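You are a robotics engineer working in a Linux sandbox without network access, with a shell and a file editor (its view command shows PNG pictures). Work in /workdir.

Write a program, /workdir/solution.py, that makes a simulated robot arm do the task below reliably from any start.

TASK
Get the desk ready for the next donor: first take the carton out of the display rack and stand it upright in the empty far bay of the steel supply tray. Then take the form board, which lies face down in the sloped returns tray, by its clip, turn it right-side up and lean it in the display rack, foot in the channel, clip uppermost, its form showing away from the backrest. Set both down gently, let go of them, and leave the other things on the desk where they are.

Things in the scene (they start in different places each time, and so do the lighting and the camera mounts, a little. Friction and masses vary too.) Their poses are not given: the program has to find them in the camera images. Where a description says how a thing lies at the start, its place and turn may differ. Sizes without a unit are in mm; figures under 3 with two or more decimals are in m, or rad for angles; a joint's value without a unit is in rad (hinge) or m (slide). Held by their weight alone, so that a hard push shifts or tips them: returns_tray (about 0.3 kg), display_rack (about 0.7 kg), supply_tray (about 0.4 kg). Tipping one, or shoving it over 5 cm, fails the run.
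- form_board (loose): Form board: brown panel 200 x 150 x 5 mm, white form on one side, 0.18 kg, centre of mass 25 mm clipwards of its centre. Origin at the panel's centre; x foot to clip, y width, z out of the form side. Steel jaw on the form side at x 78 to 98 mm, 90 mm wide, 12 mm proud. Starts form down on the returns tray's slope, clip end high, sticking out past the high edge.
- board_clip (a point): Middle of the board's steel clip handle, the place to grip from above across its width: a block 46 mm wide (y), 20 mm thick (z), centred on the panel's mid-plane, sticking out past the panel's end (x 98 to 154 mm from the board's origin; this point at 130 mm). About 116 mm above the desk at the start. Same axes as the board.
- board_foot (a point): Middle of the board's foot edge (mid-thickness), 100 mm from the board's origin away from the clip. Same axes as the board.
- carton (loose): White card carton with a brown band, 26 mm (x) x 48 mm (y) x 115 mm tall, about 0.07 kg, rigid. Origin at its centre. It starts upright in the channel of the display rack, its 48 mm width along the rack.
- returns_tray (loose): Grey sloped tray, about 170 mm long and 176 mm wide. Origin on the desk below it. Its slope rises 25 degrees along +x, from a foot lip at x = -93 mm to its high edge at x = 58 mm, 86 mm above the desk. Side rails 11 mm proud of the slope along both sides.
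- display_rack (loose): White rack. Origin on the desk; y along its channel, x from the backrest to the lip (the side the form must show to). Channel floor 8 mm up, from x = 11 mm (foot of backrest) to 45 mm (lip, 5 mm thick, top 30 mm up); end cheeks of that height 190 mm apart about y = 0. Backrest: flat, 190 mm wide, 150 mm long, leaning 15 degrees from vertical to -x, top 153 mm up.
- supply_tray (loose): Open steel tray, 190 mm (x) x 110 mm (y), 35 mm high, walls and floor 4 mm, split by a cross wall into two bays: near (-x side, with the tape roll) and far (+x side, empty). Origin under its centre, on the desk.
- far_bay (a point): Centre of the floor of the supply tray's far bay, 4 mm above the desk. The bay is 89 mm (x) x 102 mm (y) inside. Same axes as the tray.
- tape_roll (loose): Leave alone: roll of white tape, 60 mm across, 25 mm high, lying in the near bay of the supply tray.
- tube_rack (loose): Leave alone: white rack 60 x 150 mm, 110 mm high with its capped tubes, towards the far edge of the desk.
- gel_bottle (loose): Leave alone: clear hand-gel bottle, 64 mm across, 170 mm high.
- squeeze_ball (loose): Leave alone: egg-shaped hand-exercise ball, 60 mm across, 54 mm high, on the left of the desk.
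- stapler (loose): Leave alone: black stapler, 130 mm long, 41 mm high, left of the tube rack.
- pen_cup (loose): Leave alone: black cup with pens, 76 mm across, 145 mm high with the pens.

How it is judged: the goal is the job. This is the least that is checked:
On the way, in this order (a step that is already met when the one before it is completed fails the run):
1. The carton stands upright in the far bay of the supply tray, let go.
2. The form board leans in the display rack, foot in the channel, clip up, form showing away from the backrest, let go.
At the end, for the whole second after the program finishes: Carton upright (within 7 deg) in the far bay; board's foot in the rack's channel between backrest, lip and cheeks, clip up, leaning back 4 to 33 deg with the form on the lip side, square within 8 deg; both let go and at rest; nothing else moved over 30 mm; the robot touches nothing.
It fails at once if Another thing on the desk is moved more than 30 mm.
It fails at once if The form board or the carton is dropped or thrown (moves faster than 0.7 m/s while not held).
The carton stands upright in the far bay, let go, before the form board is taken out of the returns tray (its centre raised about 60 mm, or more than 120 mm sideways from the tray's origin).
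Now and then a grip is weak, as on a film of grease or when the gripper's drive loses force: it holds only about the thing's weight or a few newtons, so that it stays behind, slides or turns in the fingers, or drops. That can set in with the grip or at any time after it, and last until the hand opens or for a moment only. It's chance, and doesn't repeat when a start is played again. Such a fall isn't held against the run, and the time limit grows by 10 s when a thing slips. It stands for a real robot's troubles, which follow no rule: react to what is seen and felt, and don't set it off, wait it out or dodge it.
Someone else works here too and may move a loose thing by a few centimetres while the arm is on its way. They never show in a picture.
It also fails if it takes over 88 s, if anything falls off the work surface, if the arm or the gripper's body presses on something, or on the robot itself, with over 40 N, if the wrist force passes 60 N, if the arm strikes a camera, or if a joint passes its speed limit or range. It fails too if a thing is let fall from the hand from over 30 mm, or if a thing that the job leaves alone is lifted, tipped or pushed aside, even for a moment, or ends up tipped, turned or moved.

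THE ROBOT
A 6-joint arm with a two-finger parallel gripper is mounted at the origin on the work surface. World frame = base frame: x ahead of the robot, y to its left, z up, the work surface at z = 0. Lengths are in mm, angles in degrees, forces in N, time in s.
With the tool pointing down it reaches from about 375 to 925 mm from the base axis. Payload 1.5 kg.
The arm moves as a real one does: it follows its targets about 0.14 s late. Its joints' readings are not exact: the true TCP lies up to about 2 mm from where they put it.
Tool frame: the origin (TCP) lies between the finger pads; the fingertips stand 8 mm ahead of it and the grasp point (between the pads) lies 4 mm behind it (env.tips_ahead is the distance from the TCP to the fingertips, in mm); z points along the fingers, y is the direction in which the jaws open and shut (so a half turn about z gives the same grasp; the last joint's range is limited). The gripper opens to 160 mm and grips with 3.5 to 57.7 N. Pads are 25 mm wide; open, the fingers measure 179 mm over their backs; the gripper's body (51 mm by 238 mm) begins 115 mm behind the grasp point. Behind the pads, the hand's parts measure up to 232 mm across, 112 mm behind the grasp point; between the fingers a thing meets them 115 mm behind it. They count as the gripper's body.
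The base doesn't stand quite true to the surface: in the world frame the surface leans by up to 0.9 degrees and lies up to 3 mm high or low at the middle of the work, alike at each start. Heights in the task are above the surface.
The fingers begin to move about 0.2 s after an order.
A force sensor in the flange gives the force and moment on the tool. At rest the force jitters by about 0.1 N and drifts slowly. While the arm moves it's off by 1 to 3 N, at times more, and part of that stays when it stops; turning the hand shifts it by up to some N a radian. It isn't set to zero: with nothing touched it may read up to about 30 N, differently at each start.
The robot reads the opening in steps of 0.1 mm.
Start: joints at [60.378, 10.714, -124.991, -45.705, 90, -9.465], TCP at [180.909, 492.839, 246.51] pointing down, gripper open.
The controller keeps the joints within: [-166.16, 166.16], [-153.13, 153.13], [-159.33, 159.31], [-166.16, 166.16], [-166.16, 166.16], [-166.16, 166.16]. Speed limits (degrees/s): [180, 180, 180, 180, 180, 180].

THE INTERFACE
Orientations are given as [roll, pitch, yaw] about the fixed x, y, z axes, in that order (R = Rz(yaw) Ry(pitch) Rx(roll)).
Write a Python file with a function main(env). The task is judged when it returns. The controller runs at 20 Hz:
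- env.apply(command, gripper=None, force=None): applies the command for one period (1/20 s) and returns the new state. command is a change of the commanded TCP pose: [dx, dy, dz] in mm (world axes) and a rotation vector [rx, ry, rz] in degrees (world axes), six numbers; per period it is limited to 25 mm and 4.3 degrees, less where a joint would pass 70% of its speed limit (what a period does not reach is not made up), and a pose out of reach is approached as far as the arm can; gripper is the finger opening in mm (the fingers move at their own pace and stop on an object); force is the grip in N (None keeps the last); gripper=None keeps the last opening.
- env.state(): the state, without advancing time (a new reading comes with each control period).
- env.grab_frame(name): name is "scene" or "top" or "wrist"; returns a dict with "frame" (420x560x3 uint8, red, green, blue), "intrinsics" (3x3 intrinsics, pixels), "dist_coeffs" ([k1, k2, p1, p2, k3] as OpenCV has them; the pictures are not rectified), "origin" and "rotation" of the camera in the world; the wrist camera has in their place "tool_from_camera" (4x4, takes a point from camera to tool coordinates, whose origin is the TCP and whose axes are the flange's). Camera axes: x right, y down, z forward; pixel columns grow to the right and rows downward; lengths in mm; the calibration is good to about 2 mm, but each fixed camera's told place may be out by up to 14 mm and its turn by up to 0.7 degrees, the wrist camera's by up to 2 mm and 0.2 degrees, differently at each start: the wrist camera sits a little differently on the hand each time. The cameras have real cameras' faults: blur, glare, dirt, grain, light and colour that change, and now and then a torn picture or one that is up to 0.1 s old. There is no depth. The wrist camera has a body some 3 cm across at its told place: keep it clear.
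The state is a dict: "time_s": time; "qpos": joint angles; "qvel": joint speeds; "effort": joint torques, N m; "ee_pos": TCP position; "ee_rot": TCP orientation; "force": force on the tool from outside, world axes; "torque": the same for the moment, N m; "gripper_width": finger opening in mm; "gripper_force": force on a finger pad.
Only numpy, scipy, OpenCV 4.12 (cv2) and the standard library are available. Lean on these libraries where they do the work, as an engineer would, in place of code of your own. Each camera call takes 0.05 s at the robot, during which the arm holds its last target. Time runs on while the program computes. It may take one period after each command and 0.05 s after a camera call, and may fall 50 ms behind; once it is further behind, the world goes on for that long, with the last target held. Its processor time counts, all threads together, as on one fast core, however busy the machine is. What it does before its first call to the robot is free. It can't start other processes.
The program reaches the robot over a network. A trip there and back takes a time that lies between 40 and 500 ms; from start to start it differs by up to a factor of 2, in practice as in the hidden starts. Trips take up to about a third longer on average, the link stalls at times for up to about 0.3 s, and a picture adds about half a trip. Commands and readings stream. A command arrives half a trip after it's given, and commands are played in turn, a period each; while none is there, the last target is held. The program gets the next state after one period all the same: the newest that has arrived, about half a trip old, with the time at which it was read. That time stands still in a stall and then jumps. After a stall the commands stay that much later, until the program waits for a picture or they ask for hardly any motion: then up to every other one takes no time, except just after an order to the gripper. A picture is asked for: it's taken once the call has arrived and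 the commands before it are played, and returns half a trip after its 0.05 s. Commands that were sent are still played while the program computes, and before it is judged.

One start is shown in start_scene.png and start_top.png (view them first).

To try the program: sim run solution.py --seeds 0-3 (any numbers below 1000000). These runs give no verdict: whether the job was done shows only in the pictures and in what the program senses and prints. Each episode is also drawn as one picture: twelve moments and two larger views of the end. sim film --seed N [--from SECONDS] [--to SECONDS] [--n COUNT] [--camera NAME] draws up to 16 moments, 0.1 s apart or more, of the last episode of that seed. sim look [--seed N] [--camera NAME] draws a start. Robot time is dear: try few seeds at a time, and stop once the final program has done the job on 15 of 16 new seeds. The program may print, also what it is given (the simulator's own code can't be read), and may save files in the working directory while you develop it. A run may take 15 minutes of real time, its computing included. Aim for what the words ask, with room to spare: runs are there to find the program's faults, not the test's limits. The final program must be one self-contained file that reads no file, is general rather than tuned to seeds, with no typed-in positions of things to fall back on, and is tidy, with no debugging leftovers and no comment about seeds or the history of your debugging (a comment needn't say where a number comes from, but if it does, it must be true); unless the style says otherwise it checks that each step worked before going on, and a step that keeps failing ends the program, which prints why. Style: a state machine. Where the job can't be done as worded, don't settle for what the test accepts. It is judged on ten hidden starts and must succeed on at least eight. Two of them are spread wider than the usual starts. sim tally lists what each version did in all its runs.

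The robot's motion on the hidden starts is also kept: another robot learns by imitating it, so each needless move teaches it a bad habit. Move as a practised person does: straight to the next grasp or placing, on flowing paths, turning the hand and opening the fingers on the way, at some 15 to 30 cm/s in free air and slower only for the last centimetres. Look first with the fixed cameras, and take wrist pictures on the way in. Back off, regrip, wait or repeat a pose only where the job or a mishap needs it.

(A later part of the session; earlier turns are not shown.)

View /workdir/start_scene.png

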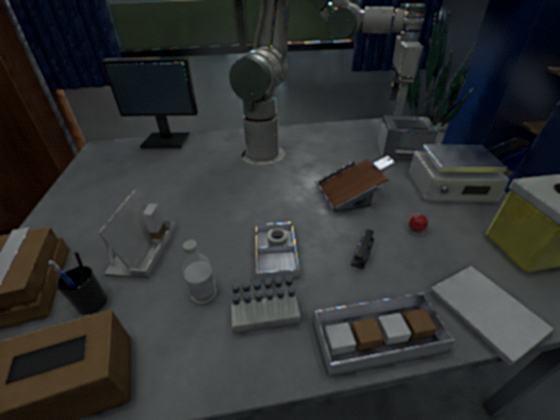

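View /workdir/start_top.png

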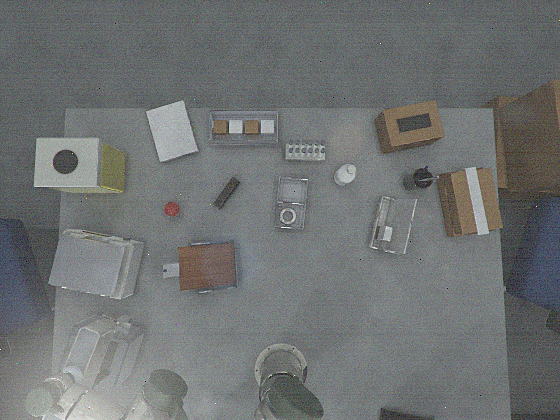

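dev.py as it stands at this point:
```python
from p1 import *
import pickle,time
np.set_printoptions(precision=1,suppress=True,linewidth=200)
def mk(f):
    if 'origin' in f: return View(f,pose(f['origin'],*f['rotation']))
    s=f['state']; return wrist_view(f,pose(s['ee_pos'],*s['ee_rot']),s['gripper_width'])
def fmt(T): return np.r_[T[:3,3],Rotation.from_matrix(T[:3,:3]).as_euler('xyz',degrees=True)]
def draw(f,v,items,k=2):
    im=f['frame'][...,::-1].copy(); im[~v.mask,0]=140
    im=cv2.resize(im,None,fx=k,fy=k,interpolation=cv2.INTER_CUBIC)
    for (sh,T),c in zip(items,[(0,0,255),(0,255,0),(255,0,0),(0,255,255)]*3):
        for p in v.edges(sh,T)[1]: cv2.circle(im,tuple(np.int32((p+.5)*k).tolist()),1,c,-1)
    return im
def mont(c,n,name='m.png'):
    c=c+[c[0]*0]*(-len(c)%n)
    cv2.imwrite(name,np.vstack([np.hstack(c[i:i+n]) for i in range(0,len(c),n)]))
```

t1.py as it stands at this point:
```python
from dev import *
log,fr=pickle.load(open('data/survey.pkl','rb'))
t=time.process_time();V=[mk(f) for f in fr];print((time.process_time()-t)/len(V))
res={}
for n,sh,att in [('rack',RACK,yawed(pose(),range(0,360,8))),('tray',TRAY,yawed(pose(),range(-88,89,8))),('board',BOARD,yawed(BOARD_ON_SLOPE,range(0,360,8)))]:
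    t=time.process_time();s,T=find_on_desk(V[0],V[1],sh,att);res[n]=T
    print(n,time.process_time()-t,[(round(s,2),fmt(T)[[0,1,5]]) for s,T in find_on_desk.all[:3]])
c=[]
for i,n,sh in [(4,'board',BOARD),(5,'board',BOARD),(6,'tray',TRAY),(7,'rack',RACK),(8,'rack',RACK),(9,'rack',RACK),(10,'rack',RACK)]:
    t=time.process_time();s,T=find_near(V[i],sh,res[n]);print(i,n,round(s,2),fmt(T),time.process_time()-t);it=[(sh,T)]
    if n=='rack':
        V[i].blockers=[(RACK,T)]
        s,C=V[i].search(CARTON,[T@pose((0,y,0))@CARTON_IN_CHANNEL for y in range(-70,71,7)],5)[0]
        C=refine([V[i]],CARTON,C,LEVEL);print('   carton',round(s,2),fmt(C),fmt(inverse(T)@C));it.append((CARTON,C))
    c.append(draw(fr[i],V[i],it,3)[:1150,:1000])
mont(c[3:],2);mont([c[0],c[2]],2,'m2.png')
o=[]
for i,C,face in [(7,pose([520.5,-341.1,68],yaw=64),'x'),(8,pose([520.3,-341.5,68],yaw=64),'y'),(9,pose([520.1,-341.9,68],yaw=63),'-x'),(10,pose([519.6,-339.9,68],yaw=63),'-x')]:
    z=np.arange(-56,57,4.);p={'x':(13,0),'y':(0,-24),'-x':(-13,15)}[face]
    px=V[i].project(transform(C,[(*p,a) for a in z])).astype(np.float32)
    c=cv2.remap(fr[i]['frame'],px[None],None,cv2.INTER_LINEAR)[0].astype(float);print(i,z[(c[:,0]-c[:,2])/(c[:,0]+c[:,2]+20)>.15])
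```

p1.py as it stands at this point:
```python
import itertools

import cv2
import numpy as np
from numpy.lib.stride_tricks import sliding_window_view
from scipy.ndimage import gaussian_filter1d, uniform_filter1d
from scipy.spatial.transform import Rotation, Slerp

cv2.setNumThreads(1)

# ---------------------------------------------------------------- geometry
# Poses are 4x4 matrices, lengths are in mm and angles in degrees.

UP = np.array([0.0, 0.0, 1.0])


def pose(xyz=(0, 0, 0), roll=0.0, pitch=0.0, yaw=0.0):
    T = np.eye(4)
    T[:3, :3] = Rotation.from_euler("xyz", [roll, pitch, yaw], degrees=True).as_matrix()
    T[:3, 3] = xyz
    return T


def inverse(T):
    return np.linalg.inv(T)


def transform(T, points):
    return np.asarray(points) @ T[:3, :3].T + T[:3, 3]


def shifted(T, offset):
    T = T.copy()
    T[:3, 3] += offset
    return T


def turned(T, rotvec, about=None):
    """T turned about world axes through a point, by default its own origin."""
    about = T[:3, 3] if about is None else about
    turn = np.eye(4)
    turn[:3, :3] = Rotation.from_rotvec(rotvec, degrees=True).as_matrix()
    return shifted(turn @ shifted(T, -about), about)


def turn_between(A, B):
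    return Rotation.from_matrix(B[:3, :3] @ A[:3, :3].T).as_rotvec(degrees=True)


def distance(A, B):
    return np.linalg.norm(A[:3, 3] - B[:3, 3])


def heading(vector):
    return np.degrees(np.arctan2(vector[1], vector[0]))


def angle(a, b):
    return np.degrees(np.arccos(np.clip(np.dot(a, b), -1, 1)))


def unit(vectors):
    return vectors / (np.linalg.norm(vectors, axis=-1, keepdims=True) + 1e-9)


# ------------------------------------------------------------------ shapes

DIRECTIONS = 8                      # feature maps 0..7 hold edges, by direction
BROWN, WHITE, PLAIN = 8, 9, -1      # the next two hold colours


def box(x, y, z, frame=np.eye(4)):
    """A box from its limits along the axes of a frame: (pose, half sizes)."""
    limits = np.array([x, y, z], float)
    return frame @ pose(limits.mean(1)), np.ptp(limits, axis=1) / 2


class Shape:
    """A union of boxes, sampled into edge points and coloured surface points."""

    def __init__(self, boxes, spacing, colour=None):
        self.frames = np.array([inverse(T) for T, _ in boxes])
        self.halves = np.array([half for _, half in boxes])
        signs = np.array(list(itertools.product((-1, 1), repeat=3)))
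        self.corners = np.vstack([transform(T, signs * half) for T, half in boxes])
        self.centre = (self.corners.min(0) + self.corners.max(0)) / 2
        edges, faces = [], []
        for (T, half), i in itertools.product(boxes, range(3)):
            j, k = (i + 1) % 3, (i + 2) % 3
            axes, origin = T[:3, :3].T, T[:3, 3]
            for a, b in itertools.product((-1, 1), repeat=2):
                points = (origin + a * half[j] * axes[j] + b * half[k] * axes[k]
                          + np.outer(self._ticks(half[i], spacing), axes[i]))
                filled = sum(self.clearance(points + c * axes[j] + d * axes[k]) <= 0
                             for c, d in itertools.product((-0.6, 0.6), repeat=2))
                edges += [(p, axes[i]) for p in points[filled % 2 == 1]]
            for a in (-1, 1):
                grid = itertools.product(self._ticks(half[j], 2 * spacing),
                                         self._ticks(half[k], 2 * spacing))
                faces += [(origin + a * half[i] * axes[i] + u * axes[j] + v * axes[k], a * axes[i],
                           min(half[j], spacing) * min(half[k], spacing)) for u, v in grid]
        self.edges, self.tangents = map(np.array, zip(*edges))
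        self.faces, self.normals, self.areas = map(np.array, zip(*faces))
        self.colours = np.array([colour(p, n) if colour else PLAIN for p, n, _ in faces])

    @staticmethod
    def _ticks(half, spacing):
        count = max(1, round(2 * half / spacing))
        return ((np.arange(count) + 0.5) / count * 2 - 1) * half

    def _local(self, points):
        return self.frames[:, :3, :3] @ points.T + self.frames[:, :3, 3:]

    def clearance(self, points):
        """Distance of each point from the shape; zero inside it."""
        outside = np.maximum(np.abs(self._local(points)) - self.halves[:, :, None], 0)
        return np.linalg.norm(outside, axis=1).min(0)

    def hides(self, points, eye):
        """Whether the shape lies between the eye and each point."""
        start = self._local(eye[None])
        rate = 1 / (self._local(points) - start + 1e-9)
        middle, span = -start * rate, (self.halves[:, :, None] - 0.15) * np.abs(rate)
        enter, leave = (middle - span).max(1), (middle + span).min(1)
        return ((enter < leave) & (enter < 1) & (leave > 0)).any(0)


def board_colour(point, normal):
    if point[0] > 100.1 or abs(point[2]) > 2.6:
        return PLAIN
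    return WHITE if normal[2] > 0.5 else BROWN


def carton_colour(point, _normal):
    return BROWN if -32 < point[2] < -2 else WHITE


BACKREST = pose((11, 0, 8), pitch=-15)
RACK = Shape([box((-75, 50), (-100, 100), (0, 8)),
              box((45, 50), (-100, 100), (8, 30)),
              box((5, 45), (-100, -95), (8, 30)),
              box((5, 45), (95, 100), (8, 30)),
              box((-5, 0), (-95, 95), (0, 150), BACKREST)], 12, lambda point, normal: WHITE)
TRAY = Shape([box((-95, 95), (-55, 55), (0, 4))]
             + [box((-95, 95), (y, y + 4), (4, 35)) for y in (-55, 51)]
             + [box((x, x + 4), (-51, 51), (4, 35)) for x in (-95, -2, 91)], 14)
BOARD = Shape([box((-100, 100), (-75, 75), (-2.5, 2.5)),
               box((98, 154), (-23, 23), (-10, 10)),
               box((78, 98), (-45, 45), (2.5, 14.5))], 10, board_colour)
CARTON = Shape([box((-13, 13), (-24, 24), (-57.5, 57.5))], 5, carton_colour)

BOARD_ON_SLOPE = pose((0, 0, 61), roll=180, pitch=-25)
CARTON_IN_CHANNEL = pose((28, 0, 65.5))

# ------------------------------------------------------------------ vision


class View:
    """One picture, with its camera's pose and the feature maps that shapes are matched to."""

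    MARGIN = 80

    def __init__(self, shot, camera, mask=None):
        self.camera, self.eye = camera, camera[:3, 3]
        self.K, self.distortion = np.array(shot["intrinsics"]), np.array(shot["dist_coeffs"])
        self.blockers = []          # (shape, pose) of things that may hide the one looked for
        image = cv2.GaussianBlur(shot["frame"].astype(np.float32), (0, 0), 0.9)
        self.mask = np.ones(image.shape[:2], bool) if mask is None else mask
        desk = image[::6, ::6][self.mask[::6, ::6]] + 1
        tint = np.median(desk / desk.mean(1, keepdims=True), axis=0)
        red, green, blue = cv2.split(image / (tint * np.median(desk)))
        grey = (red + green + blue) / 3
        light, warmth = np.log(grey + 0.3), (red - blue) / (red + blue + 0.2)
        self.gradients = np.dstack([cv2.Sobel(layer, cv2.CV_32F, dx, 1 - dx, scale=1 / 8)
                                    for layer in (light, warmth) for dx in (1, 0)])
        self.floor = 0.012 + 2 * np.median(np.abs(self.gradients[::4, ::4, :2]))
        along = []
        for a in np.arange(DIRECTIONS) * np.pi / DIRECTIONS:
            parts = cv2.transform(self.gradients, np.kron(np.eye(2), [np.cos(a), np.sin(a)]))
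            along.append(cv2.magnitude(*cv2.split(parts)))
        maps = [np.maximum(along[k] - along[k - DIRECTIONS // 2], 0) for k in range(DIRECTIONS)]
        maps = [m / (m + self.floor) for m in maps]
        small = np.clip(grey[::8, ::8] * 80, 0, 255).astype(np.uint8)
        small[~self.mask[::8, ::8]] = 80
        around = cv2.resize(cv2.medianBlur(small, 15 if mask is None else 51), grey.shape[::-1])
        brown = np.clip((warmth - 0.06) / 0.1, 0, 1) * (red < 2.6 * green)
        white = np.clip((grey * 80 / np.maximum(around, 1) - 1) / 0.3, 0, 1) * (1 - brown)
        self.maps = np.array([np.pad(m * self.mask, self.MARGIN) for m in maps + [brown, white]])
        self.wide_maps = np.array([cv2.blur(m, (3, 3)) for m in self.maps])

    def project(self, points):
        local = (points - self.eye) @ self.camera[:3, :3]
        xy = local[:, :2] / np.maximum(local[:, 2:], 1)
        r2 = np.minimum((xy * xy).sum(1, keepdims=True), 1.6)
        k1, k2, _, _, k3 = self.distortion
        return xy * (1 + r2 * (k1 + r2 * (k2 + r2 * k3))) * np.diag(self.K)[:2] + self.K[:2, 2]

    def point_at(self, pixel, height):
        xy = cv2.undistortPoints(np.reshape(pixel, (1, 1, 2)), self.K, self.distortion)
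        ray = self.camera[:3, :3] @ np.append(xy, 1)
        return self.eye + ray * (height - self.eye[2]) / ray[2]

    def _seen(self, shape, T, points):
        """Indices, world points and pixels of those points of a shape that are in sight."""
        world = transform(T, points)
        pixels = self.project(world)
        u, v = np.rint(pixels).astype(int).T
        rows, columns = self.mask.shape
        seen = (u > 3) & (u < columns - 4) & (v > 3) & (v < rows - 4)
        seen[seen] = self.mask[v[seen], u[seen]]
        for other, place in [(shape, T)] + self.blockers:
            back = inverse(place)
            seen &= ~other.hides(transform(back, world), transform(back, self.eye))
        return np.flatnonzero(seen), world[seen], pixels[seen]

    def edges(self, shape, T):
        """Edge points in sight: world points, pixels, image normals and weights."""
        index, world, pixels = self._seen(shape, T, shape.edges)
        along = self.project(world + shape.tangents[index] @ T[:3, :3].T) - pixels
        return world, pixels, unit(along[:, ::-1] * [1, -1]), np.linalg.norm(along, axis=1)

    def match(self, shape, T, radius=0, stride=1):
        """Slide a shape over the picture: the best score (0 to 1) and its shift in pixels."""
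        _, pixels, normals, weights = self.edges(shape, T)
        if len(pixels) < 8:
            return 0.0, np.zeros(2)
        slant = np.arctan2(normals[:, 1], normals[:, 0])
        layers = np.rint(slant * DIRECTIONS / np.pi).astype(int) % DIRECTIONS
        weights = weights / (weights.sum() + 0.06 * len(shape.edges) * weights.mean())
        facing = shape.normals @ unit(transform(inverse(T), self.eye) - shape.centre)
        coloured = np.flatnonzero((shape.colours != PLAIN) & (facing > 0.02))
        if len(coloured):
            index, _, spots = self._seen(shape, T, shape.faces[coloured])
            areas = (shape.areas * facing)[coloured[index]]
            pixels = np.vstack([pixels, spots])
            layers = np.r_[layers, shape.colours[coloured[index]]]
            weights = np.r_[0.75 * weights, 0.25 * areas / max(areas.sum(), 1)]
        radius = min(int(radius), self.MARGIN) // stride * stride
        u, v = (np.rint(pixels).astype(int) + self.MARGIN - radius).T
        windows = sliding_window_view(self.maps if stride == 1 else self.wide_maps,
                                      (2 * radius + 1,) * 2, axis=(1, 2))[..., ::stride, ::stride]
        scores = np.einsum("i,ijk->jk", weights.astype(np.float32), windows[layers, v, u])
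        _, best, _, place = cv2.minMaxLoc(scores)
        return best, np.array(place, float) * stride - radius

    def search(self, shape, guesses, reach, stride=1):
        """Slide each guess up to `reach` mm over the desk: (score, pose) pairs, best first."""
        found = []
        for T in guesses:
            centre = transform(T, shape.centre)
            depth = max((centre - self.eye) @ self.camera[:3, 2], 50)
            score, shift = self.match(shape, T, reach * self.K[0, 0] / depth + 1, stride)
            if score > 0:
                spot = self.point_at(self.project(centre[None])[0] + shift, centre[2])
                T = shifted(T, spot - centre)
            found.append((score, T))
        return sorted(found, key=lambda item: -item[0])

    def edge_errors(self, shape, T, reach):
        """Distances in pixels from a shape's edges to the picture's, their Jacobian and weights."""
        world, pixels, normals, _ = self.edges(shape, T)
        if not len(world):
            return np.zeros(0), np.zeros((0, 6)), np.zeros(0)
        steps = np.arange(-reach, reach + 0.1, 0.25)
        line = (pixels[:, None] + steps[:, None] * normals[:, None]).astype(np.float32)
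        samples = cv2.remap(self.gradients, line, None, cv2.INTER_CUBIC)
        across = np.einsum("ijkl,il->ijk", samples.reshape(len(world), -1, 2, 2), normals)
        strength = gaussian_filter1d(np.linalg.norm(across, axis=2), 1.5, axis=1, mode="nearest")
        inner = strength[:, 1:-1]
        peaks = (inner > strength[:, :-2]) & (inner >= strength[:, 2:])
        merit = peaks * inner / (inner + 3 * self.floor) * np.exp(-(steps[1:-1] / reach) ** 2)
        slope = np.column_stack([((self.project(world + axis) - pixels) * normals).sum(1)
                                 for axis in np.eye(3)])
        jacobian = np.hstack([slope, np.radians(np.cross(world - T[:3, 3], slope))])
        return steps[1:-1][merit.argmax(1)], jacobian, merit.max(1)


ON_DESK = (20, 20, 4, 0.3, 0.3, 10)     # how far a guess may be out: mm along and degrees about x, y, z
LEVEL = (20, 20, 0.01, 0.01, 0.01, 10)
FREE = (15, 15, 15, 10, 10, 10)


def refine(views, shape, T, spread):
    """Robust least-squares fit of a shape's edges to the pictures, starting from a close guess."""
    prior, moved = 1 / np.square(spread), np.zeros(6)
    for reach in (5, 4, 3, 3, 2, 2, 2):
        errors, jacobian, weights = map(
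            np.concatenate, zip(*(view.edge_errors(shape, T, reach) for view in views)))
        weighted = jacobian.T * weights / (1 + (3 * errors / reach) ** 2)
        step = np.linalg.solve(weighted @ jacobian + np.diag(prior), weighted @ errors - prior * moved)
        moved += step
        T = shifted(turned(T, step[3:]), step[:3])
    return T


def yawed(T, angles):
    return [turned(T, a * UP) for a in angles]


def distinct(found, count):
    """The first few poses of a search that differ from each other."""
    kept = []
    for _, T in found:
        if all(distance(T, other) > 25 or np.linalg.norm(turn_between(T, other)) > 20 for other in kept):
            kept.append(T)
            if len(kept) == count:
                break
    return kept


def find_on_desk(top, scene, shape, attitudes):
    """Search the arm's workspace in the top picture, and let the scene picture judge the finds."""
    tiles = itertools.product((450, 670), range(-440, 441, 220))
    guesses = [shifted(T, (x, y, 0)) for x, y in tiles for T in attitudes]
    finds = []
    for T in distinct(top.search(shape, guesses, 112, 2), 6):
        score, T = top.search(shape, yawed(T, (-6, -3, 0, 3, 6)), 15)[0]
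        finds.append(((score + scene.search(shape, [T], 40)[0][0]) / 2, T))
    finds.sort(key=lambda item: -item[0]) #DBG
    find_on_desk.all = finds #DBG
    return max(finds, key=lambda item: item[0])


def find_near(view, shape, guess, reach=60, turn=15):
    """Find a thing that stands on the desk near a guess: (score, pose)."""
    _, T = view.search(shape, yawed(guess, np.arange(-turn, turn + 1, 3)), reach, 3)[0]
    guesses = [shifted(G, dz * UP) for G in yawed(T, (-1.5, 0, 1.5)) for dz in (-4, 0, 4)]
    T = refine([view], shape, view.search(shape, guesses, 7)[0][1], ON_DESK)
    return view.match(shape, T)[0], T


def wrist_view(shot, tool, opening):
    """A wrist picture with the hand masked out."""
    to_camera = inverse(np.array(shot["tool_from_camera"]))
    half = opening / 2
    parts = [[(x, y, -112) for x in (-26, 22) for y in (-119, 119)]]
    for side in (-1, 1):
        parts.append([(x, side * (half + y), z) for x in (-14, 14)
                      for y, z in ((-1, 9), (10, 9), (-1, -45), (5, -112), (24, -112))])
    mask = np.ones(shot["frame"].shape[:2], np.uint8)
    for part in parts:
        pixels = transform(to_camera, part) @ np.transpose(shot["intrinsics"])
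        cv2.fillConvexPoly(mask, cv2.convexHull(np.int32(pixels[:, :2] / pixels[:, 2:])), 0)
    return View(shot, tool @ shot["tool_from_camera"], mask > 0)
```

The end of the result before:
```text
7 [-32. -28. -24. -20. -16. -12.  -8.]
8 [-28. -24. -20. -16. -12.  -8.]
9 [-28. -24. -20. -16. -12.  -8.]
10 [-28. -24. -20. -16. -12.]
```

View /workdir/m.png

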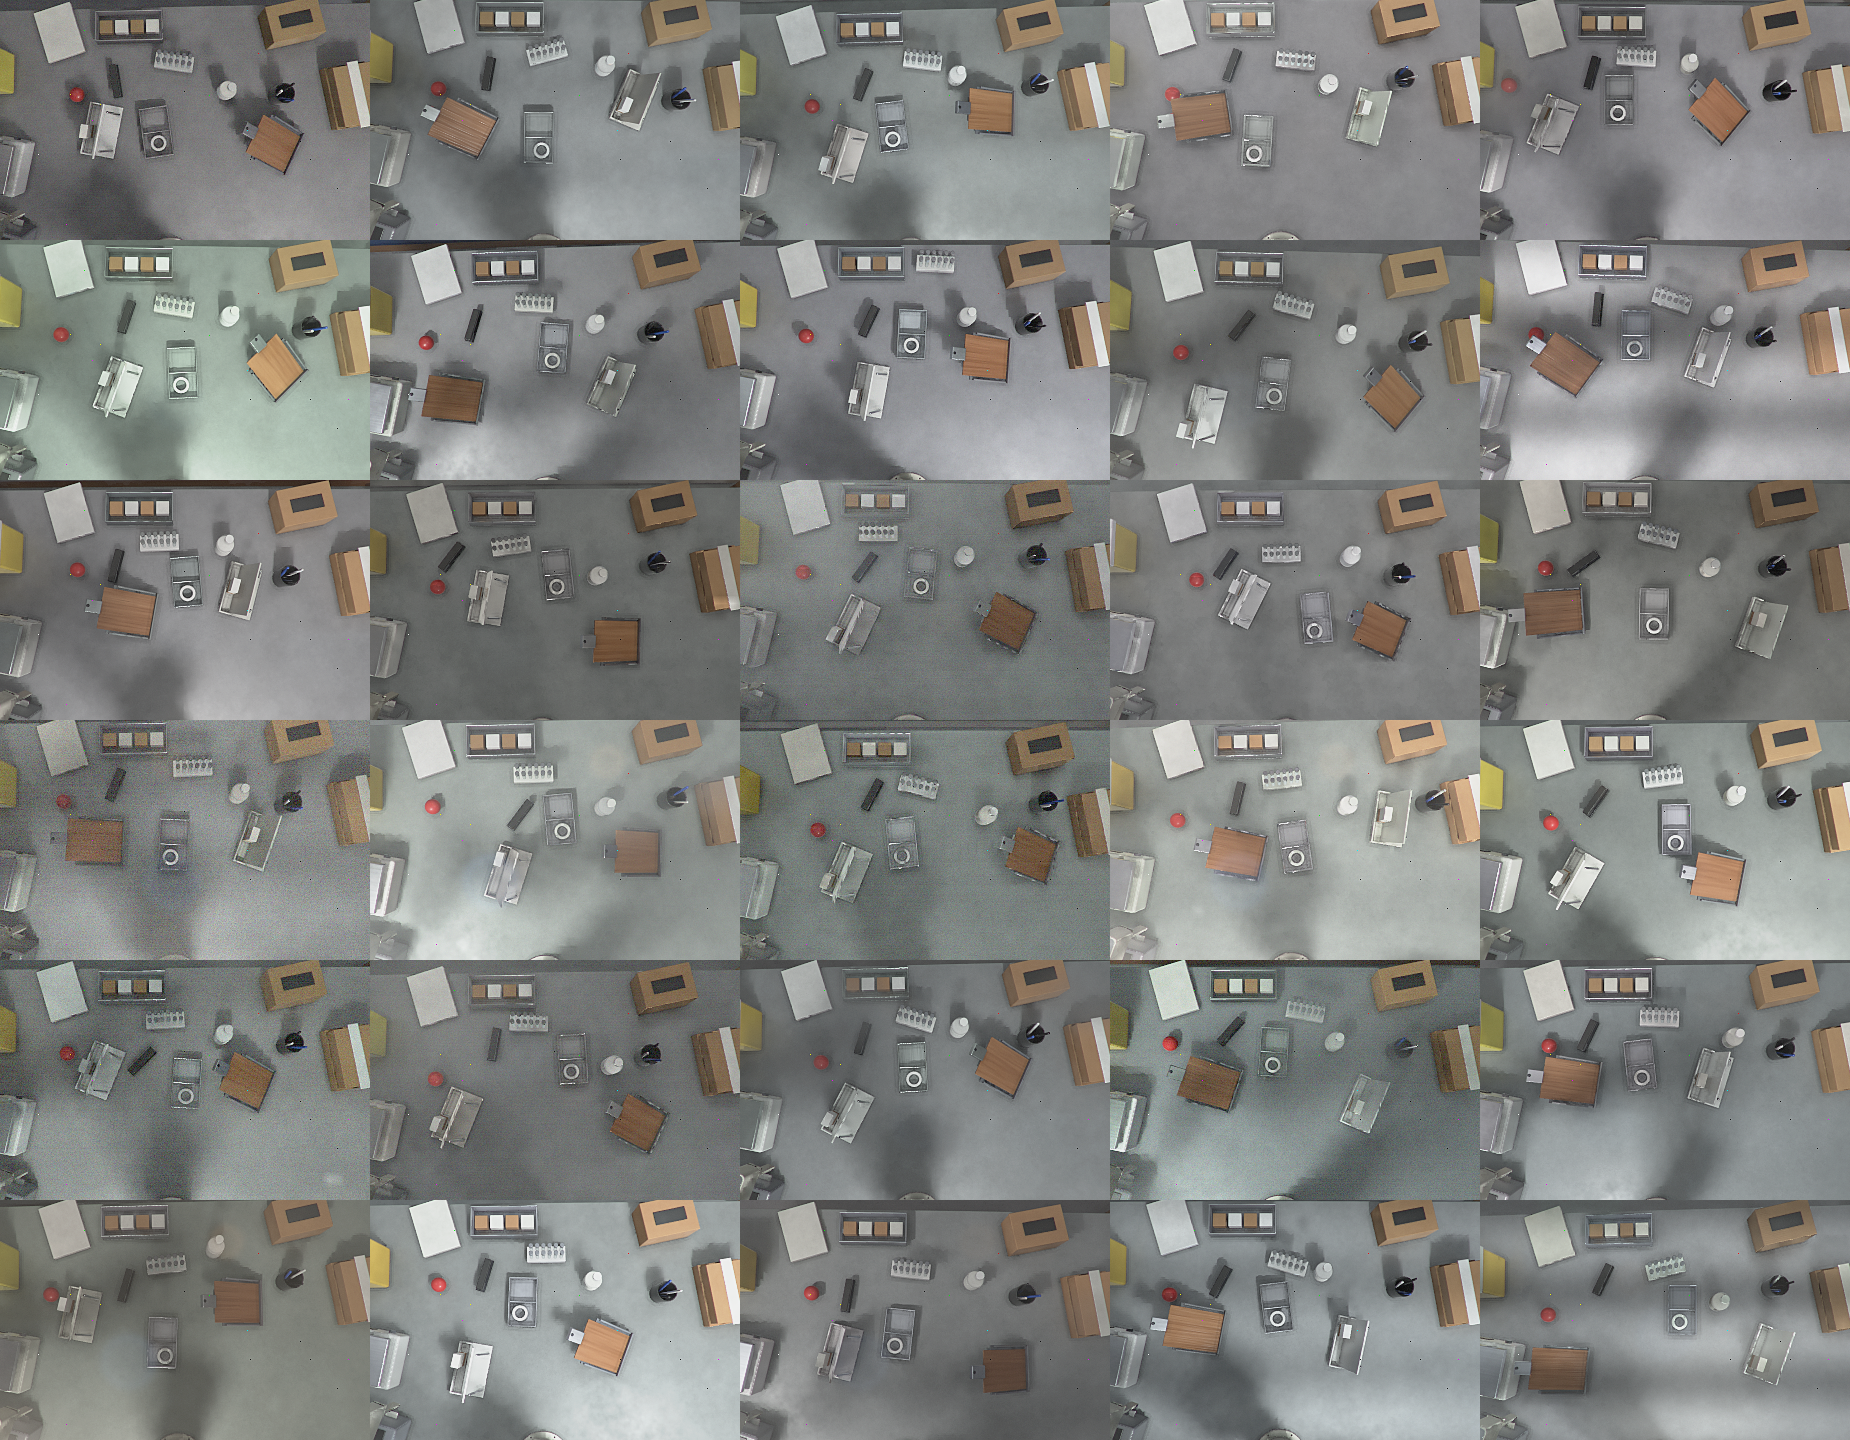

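```bash
cd /workdir; cat > callooks.py <<'E'
from dev import *
from scipy.optimize import least_squares
log,fr=pickle.load(open('data/survey.pkl','rb'))
sift=cv2.SIFT_create(contrastThreshold=0.015);out={}
def feat(im): return sift.detectAndCompute(cv2.GaussianBlur(cv2.cvtColor(im,cv2.COLOR_RGB2GRAY),(0,0),.7),None)
for n,f in zip(('top','scene'),fr):
    v=mk(f);k0,d0=feat(f['frame']);P=np.array([v.point_at(np.array(k.pt),50) for k in k0])
    ok=(P[:,0]>-200)&(P[:,0]<1000)&(abs(P[:,1])<850)&((abs(P[:,1])>540)|(P[:,0]>830)|(P[:,0]<100))&~((P[:,0]<100)&(abs(P[:,1])<150))
    for s in range(100,148):
        im=cv2.imread(f'looks/{n}_{s}.png')[...,::-1].copy();k,d=feat(im)
        m=[a for a,b in cv2.BFMatcher().knnMatch(d0,d,k=2) if a.distance<.85*b.distance and ok[a.queryIdx] and np.hypot(*np.subtract(k0[a.queryIdx].pt,k[a.trainIdx].pt))<60]
        X=P[[a.queryIdx for a in m]];u=np.array([k[a.trainIdx].pt for a in m]);C0=pose(f['origin'],*f['rotation'])
        def r(x):
            v.camera=shifted(turned(C0,x[3:]),x[:3]);v.eye=v.camera[:3,3];return np.r_[(v.project(X)-u).ravel(),x[:3]/25]
        x=least_squares(r,np.zeros(6),loss='soft_l1').x;x=least_squares(r,x,loss='cauchy',f_scale=2).x;e=r(x)
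        g=dict(f,frame=im,origin=fmt(v.camera)[:3],rotation=fmt(v.camera)[3:]);out.setdefault(s,[]).append(g)
        if s%8==0 or len(m)<12:print(n,s,len(m),np.median(abs(e)).round(1),x)
pickle.dump(out,open('data/looks.pkl','wb'))
E
python3 callooks.py
python3 - <<'E'
s=open('p1.py').read()
s=s.replace("-32 < point[2] < -2","-31 < point[2] < -7")
s=s.replace('''BROWN, WHITE, PLAIN = 8, 9, -1      # the next two hold colours''','''BROWN, WHITE, BARE = 8, 9, 10       # the next ones hold two colours and bare desk
PLAIN = -1                          # a surface whose colour tells nothing''')
s=s.replace('''        light, warmth = np.log(grey + 0.3), (red - blue) / (red + blue + 0.2)
        self.gradients = np.dstack([cv2.Sobel(layer, cv2.CV_32F, dx, 1 - dx, scale=1 / 8)
                                    for layer in (light, warmth) for dx in (1, 0)])
''','''        level, warmth = cv2.blur(grey, (21, 21)) + 0.3, (red - blue) / (red + blue + 0.2)
        self.gradients = cv2.merge([cv2.Sobel(layer, cv2.CV_32F, dx, 1 - dx, scale=1 / 8) / level
                                    for layer in (grey, (red - blue) / 2) for dx in (1, 0)])
''')
s=s.replace('''        self.maps = np.array([np.pad(m * self.mask, self.MARGIN) for m in maps + [brown, white]])
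''','''        bare = (1 - cv2.blur(np.max(maps, axis=0), (3, 3))) * (1 - white - brown)
        maps += [brown, white, bare]
        self.maps = np.array([np.pad(m * self.mask, self.MARGIN) for m in maps])
''')
s=s.replace('''        _, pixels, normals, weights = self.edges(shape, T)
        if len''','''        world, pixels, normals, weights = self.edges(shape, T)
        if len''')
s=s.replace('''        weights = weights / (weights.sum() + 0.06 * len(shape.edges) * weights.mean())
        facing = shape.normals @ unit(transform(inverse(T), self.eye) - shape.centre)
''','''        back = inverse(T)
        eye, rays = transform(back, self.eye), world - self.eye
        aside = normals @ self.camera[:3, :2].T * (rays @ self.camera[:3, 2:3]) * 5 / self.K[0, 0]
        outside = [~shape.hides(transform(back, self.eye + 2 * (rays + side * aside)), eye)
                   for side in (1, -1)]
        weights = weights * np.where(outside[0] | outside[1], 1, 0.5)
        weights /= weights.sum() + 0.06 * len(shape.edges) * weights.mean()
        ring = np.r_[weights[outside[0]], weights[outside[1]]]
        pixels = np.vstack([pixels, (pixels + 5 * normals)[outside[0]], (pixels - 5 * normals)[outside[1]]])
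        layers = np.r_[layers, np.full(len(ring), BARE)]
        weights = np.r_[0.85 * weights, 0.15 * ring / max(ring.sum(), 0.1)]
        facing = (shape.normals * unit(eye - shape.faces)).sum(1)
''')
s=s.replace("(u > 3) & (u < columns - 4) & (v > 3) & (v < rows - 4)","(u > 5) & (u < columns - 6) & (v > 5) & (v < rows - 6)")
s=s.replace('''            pixels = np.vstack([pixels, spots])
            layers = np.r_[layers, shape.colours[coloured[index]]]
            weights = np.r_[0.75 * weights, 0.25 * areas / max(areas.sum(), 1)]
''','''            colours = shape.colours[coloured[index]]
            areas *= np.where(colours == BROWN, 4, 1)
            pixels, layers = np.vstack([pixels, spots]), np.r_[layers, colours]
            weights = np.r_[(1 - shape.colour_share) * weights,
                            shape.colour_share * areas / max(areas.sum(), 1)]
''')
s=s.replace('''for p, n, _ in faces])
''','''for p, n, _ in faces])
        self.colour_share = 0.3 if BROWN in self.colours else 0.12
''')
s=s.replace('''
BOARD_ON_SLOPE''','''TAPE = Shape([box((19, 30), (-7.5, 7.5), (0, 25), pose(yaw=a)) for a in range(0, 360, 30)],
             15, lambda point, normal: WHITE)

BOARD_ON_SLOPE''',1) if 0 else s
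open('p1.py','w').write(s)
E
cat > t2.py <<'E'
from dev import *
from multiprocessing import Pool
L=pickle.load(open('data/looks.pkl','rb'))
def job(seed):
    V=[mk(f) for f in L[seed]];it=[];txt=str(seed)
    for n,sh,att in [('rack',RACK,yawed(pose(),range(0,360,8))),('tray',TRAY,yawed(pose(),range(-88,89,8))),('board',BOARD,yawed(BOARD_ON_SLOPE,range(0,360,10)))]:
        s,T=find_on_desk(V[0],V[1],sh,att);it.append((sh,T))
        o=[a for a,U in find_on_desk.all if distance(T,U)>40 or np.linalg.norm(turn_between(T,U))>20]+[0]
        txt+=' | %s %.2f (%.2f) %4.0f %4.0f %4.0f'%(n,s,s-o[0],*fmt(T)[[0,1,5]])
    return txt,draw(L[seed][0],V[0],it)[260:660,260:860]
r=Pool(4).map(job,sorted(L))
for t,_ in r:print(t)
E
python3 t1.py; OMP_NUM_THREADS=1 python3 t2.py
```

```text
top 104 55 0.9 [ -6.1   2.6 -20.2  -1.5  -0.9  -1.2]
top 112 80 1.0 [-38.2 -29.4 -15.3   0.1  -1.7  -0.4]
top 120 87 0.7 [ 5.9  9.   2.4 -1.5 -0.5 -2.4]
top 128 58 0.8 [11.7 15.9  4.9 -1.8  0.8 -1.8]
top 136 80 0.8 [  5.4  11.1 -19.7  -1.5   0.4  -2.1]
top 144 48 1.3 [ 15.   15.8 -16.8  -2.1  -1.   -2.6]
scene 104 65 0.8 [  7.8  22.4 -11.3  -0.    0.4   1. ]
scene 112 60 0.7 [-4.7  9.7  6.8  0.8 -1.1  2.3]
scene 120 83 0.7 [ -3.5   1.5 -24.5  -0.3   1.5  -0.7]
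scene 128 57 0.5 [ 1.9 11.2  2.6 -0.3 -0.2  1.1]
scene 136 58 0.9 [ 12.3   9.9 -18.4   0.6   3.4   0.7]
scene 144 31 0.5 [-4.4 12.2 -7.5  0.8  1.2 -0.7]
0.09957539623076925
rack 0.5256759070000001 [(0.43, array([ 537.4, -392. ,   61. ])), (0.41, array([ 519.4, -414.2, -117. ])), (0.37, array([ 380.3,  567. , -102. ]))]
tray 0.2209846070000001 [(0.45, array([574.3,  64.1,  -6. ])), (0.38, array([589.2,  95.7, -16. ])), (0.36, array([ 534.4, -409. ,  -21. ]))]
board 0.6322275959999999 [(0.66, array([374.3, 295.2,  96. ])), (0.45, array([374.8, 280.5, -85. ])), (0.44, array([368.2, 320.5, -85. ]))]
4 board 0.71 [ 370.2  299.1   62.3 -179.8  -25.    94.6] 0.044829403000000045
5 board 0.76 [ 369.2  301.    61.8 -179.8  -25.1   94.7] 0.03668611799999999
6 tray 0.66 [591.3  90.8   1.5   0.    0.1  -6.2] 0.024086770999999896
7 rack 0.58 [ 530.9 -378.     3.5   -0.1    0.1   64.1] 0.027706973999999995
   carton 0.54 [ 520.3 -341.7   68.9   -0.1    0.1   64.4] [27.9 25.4 65.5 -0.  -0.   0.3]
8 rack 0.59 [ 530.7 -378.1    3.5    0.     0.    63.9] 0.03492783499999996
   carton 0.58 [ 607.7 -382.6   68.9    0.     0.    63.9] [ 29.8 -71.1  65.5   0.    0.    0. ]
9 rack 0.59 [ 531.5 -378.7    1.5   -0.2   -0.2   63.8] 0.027260054999999728
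   carton 0.66 [ 520.1 -341.5   67.1   -0.2   -0.2   62.5] [28.6 26.5 65.5 -0.   0.  -1.3]
10 rack 0.6 [ 530.6 -376.2    2.6   -0.1   -0.2   64. ] 0.034156424999999935
   carton 0.6 [ 519.5 -339.5   68.2   -0.1   -0.2   63. ] [28.4 26.  65.5 -0.   0.  -1. ]
7 [-32. -28. -24. -20. -16. -12.  -8.]
8 [-28. -24. -20. -16. -12.  -8.]
9 [-28. -24. -20. -16. -12.  -8.]
10 [-28. -24. -20. -16. -12.]
100 | rack 0.57 (0.09)  513  257   80 | tray 0.53 (0.11)  504   34    8 | board 0.68 (0.18)  447 -407   63
101 | rack 0.49 (0.07)  610 -337   67 | tray 0.47 (0.06)  487   19   -2 | board 0.74 (0.23)  489  291   64
102 | rack 0.53 (0.08)  428  242   72 | tray 0.49 (0.10)  552   50    8 | board 0.71 (0.18)  585 -332   87
103 | rack 0.54 (0.08)  531 -348   72 | tray 0.45 (0.06)  447   69   -6 | board 0.70 (0.21)  538  276  100
104 | rack 0.50 (0.06)  529  367   69 | tray 0.50 (0.08)  623  100    0 | board 0.72 (0.25)  577 -271   50
105 | rack 0.52 (0.07)  439  209   72 | tray 0.51 (0.10)  519  -41    3 | board 0.68 (0.20)  518 -390   46
106 | rack 0.41 (0.03)  445 -264   64 | tray 0.52 (0.10)  608  -73   -5 | board 0.71 (0.22)  405  332   80
107 | rack 0.54 (0.06)  413  145   80 | tray 0.52 (0.12)  654  -12   -3 | board 0.71 (0.19)  540 -315   86
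108 | rack 0.51 (0.08)  356  293   80 | tray 0.48 (0.07)  502   24   -3 | board 0.69 (0.23)  438 -411   50
109 | rack 0.45 (0.08)  557 -231   69 | tray 0.45 (0.06)  638   38    3 | board 0.70 (0.21)  514  295   54
110 | rack 0.47 (0.07)  592 -244   75 | tray 0.45 (0.07)  627  -46    8 | board 0.69 (0.20)  508  173   80
111 | rack 0.54 (0.07)  565  206   80 | tray 0.43 (0.03)  657  -74    5 | board 0.69 (0.14)  392 -290   87
112 | rack 0.50 (0.11)  436  208   67 | tray 0.43 (0.01)  609  -75   -3 | board 0.66 (0.18)  449 -374   64
113 | rack 0.53 (0.06)  557  161   64 | tray 0.44 (0.02)  484 -131    5 | board 0.68 (0.18)  439 -362   67
114 | rack 0.51 (0.09)  435 -411   69 | tray 0.51 (0.15)  484  -15    0 | board 0.62 (0.21)  483  351   97
115 | rack 0.47 (0.10)  523 -324   69 | tray 0.39 (0.03)  510  -23    3 | board 0.61 (0.21)  526  268   87
116 | rack 0.43 (0.05)  411  127   70 | tray 0.46 (0.07)  633 -102    5 | board 0.63 (0.15)  478 -364   87
117 | rack 0.49 (0.07)  443  256   67 | tray 0.43 (0.05)  545   34    5 | board 0.65 (0.20)  498 -446   70
118 | rack 0.45 (0.08)  600 -395   80 | tray 0.38 (0.01)  480  -20    6 | board 0.69 (0.21)  486  182   77
119 | rack 0.53 (0.08)  404  298   61 | tray 0.54 (0.10)  585  -72    0 | board 0.71 (0.19)  400 -233   80
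120 | rack 0.47 (0.04)  592  268   69 | tray 0.45 (0.08)  534  -72   -3 | board 0.67 (0.18)  538 -298   66
121 | rack 0.53 (0.09)  429  314   69 | tray 0.43 (0.05)  636 -122    3 | board 0.67 (0.22)  396 -375   63
122 | rack 0.48 (0.04)  414  258   61 | tray 0.46 (0.04)  583   -6    3 | board 0.66 (0.21)  576 -352   63
123 | rack 0.52 (0.09)  450 -331   67 | tray 0.43 (0.06)  650   12   -2 | board 0.61 (0.18)  528  255   73
124 | rack 0.46 (0.06)  554 -208   69 | tray 0.45 (0.05)  604   50    6 | board 0.72 (0.24)  538  307   83
125 | rack 0.46 (0.07)  561  363   77 | tray 0.44 (0.04)  447   35    0 | board 0.69 (0.19)  587 -250   90
126 | rack 0.55 (0.10)  340  271   80 | tray 0.52 (0.09)  619   75   -3 | board 0.73 (0.21)  420 -242   67
127 | rack 0.45 (0.05)  435  263   75 | tray 0.51 (0.08)  523   28   -5 | board 0.68 (0.16)  369 -371   90
128 | rack 0.46 (0.09)  435 -261   77 | tray 0.50 (0.12)  576    5    5 | board 0.71 (0.21)  491  313   80
129 | rack 0.41 (0.04)  418 -420   67 | tray 0.42 (0.08)  596 -107   -3 | board 0.69 (0.20)  382  362   84
130 | rack 0.40 (0.04)  402 -447   72 | tray 0.39 (0.04)  616  -92   -8 | board 0.60 (0.19)  508  140   70
131 | rack 0.50 (0.09)  427  275   72 | tray 0.46 (0.06)  563  -83   -3 | board 0.69 (0.24)  393 -304   47
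132 | rack 0.48 (0.10)  407 -207   80 | tray 0.42 (0.02)  630  -18    5 | board 0.69 (0.20)  408  267   73
133 | rack 0.52 (0.09)  579  298   77 | tray 0.44 (0.04)  639   48    5 | board 0.67 (0.20)  447 -367   73
134 | rack 0.45 (0.05)  569 -375   72 | tray 0.34 (0.02)  571 -382  -16 | board 0.67 (0.19)  494  198   67
135 | rack 0.48 (0.06)  544  339   72 | tray 0.54 (0.15)  519   38    0 | board 0.70 (0.18)  455 -344   87
136 | rack 0.52 (0.08)  512  245   64 | tray 0.51 (0.09)  593  -18    5 | board 0.69 (0.19)  439 -242   97
137 | rack 0.44 (0.05)  436  257   67 | tray 0.46 (0.05)  477  -32    2 | board 0.69 (0.16)  472 -254   97
138 | rack 0.47 (0.10)  389  293   64 | tray 0.41 (0.04)  614  -19   -3 | board 0.68 (0.21)  452 -321   53
139 | rack 0.49 (0.07)  441  308   64 | tray 0.42 (0.04)  465   28   -5 | board 0.66 (0.17)  387 -240   60
140 | rack 0.49 (0.06)  547  163   64 | tray 0.50 (0.06)  461  -19    3 | board 0.67 (0.18)  490 -184   93
141 | rack 0.44 (0.04)  522 -268   67 | tray 0.45 (0.10)  658 -128   -3 | board 0.67 (0.19)  548  128   37
142 | rack 0.47 (0.05)  466 -315   64 | tray 0.42 (0.05)  589  -48    2 | board 0.60 (0.20)  511  267   93
143 | rack 0.48 (0.05)  397  242   64 | tray 0.51 (0.10)  551  -40    0 | board 0.58 (0.17)  554 -293   73
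144 | rack 0.44 (0.04)  532 -373   77 | tray 0.41 (0.05)  557  -32    8 | board 0.60 (0.16)  527  270   43
145 | rack 0.45 (0.03)  436  191   75 | tray 0.49 (0.10)  465    4    3 | board 0.66 (0.21)  521 -291   57
146 | rack 0.38 (0.02)  400  194   75 | tray 0.35 (0.03)  592  -46    0 | board 0.53 (0.13)  428 -286   47
147 | rack 0.46 (0.07)  416 -275   72 | tray 0.48 (0.09)  642    8    0 | board 0.71 (0.24)  436  309   96
```

```bash
cd /workdir; cat > ik.py <<'E'
from dev import *
SHOULDER, OFFSET, UPPER_ARM, FOREARM, WRIST, HAND = 339.56, 86.33, 420.47, 333.94, 206.47, 267.17
def ik(T):
    z=T[:3,2];w=T[:3,3]-HAND*z
    q1=np.arctan2(w[1],w[0])-np.arcsin(min(OFFSET/np.hypot(*w[:2]),1))
    out=np.array([np.cos(q1),np.sin(q1),0]);side=np.cross(UP,out)
    link=unit(np.cross(z,side));q5=np.arccos(-z@side)
    e=w-WRIST*link;r,h=e@out,e[2]-SHOULDER
    c=(r*r+h*h-UPPER_ARM**2-FOREARM**2)/(2*UPPER_ARM*FOREARM);b=np.arccos(np.clip(c,-1,1))
    q2=np.arctan2(r,h)-np.arctan2(FOREARM*np.sin(b),UPPER_ARM+FOREARM*np.cos(b))
    q4=(np.arctan2(link@out,link[2])-q2-b+np.pi)%(2*np.pi)-np.pi
    q6=np.arctan2(-T[:3,1]@link,T[:3,0]@link)
    return np.degrees([q1,q2,-b,q4,q5,q6]),r,h
if __name__=='__main__':
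    log,fr=pickle.load(open('data/survey.pkl','rb'))
    print(max(abs(ik(pose(l[2]['ee_pos'],*l[2]['ee_rot']))[0]-l[2]['qpos']).max() for l in log))
    import subprocess
    def ch(T):
        q,r,h=ik(T)
        if q[2]<-159 or np.hypot(r,max(h,0))<150:return '#'
        if abs(q[5])>163:return '6'
        if q[2]<-156:return '+'
        if q[2]>-10:return 'F'
        if abs(q[3])>110:return '4'
        if abs(q[4]-90)>72:return '5'
        return '.'
    for line in open('t2.txt'):
        p=[list(map(float,x.split()[-3:])) for x in line.split('|')[1:]]
        B=pose((*p[2][:2],0),yaw=p[2][2])@BOARD_ON_SLOPE
        F=pose((*p[0][:2],0),yaw=p[0][2])@pose((22,0,8),roll=180,pitch=-107)@pose((100,0,0))
        a=b=''
        for t in range(0,81,5):
            G=pose(transform(B,(130,0,0)),180,t,p[2][2]);a+=ch(G);b+=ch(F@inverse(B)@G)
        print(line[:3],a,b,p[0],p[2])
E
OMP_NUM_THREADS=1 python3 t2.py > t2.txt; python3 ik.py
```

```text
5.203168029765948e-08
100 ................5 55............... [513.0, 257.0, 80.0] [447.0, -407.0, 63.0]
101 ............FFFFF 6................ [610.0, -337.0, 67.0] [489.0, 291.0, 64.0]
102 ...............55 +########+....... [428.0, 242.0, 72.0] [585.0, -332.0, 87.0]
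103 ................. 66............... [531.0, -348.0, 72.0] [538.0, 276.0, 100.0]
104 ................F 44444444......... [529.0, 367.0, 69.0] [577.0, -271.0, 50.0]
105 ................. 55+####++........ [439.0, 209.0, 72.0] [518.0, -390.0, 46.0]
106 ..............FFF 66............... [445.0, -264.0, 64.0] [405.0, 332.0, 80.0]
107 ...............55 6................ [413.0, 145.0, 80.0] [540.0, -315.0, 86.0]
108 ................. +##########+..... [356.0, 293.0, 80.0] [438.0, -411.0, 50.0]
109 ..........FFFFFFF 6................ [557.0, -231.0, 69.0] [514.0, 295.0, 54.0]
110 ................. 66............... [592.0, -244.0, 75.0] [508.0, 173.0, 80.0]
111 .....444444444445 55............... [565.0, 206.0, 80.0] [392.0, -290.0, 87.0]
112 ................5 ##########+...... [436.0, 208.0, 67.0] [449.0, -374.0, 64.0]
113 ................5 55............... [557.0, 161.0, 64.0] [439.0, -362.0, 67.0]
114 ...............FF 666.............. [435.0, -411.0, 69.0] [483.0, 351.0, 97.0]
115 ...............FF 66............... [523.0, -324.0, 69.0] [526.0, 268.0, 87.0]
116 .........44444444 ......++++....... [411.0, 127.0, 70.0] [478.0, -364.0, 87.0]
117 ...............55 #########+....... [443.0, 256.0, 67.0] [498.0, -446.0, 70.0]
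118 ................. 666FF............ [600.0, -395.0, 80.0] [486.0, 182.0, 77.0]
119 ................. ###########+..... [404.0, 298.0, 61.0] [400.0, -233.0, 80.0]
120 ................. 44444............ [592.0, 268.0, 69.0] [538.0, -298.0, 66.0]
121 ................5 4########+....... [429.0, 314.0, 69.0] [396.0, -375.0, 63.0]
122 ................. ############..... [414.0, 258.0, 61.0] [576.0, -352.0, 63.0]
123 .............FFFF 666.............. [450.0, -331.0, 67.0] [528.0, 255.0, 73.0]
124 .............FFFF 6................ [554.0, -208.0, 69.0] [538.0, 307.0, 83.0]
125 ...............55 44444............ [561.0, 363.0, 77.0] [587.0, -250.0, 90.0]
126 ................. 5###########+.... [340.0, 271.0, 80.0] [420.0, -242.0, 67.0]
127 ...44444444444444 +######++........ [435.0, 263.0, 75.0] [369.0, -371.0, 90.0]
128 .............FFFF 666.............. [435.0, -261.0, 77.0] [491.0, 313.0, 80.0]
129 ..............FFF 666.............. [418.0, -420.0, 67.0] [382.0, 362.0, 84.0]
130 ................F 6666............. [402.0, -447.0, 72.0] [508.0, 140.0, 70.0]
131 ................. #########+....... [427.0, 275.0, 72.0] [393.0, -304.0, 47.0]
132 ................F 6666............. [407.0, -207.0, 80.0] [408.0, 267.0, 73.0]
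133 ...............55 44............... [579.0, 298.0, 77.0] [447.0, -367.0, 73.0]
134 ...............FF 66............... [569.0, -375.0, 72.0] [494.0, 198.0, 67.0]
135 ........444444444 4444444.......... [544.0, 339.0, 72.0] [455.0, -344.0, 87.0]
136 .....444444444444 44444444......... [512.0, 245.0, 64.0] [439.0, -242.0, 97.0]
137 ......44444444444 ##########+...... [436.0, 257.0, 67.0] [472.0, -254.0, 97.0]
138 ................. ############+.... [389.0, 293.0, 64.0] [452.0, -321.0, 53.0]
139 ................. 44#######+....... [441.0, 308.0, 64.0] [387.0, -240.0, 60.0]
140 ...............55 55............... [547.0, 163.0, 64.0] [490.0, -184.0, 93.0]
141 ...........FFFFFF 66............... [522.0, -268.0, 67.0] [548.0, 128.0, 37.0]
142 ................F 66............... [466.0, -315.0, 64.0] [511.0, 267.0, 93.0]
143 ................. ############+.... [397.0, 242.0, 64.0] [554.0, -293.0, 73.0]
144 ..........FFFFFFF 666.............. [532.0, -373.0, 77.0] [527.0, 270.0, 43.0]
145 ................. 5................ [436.0, 191.0, 75.0] [521.0, -291.0, 57.0]
146 ................. ....+####++...... [400.0, 194.0, 75.0] [428.0, -286.0, 47.0]
147 ................. 666.............. [416.0, -275.0, 72.0] [436.0, 309.0, 96.0]
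```

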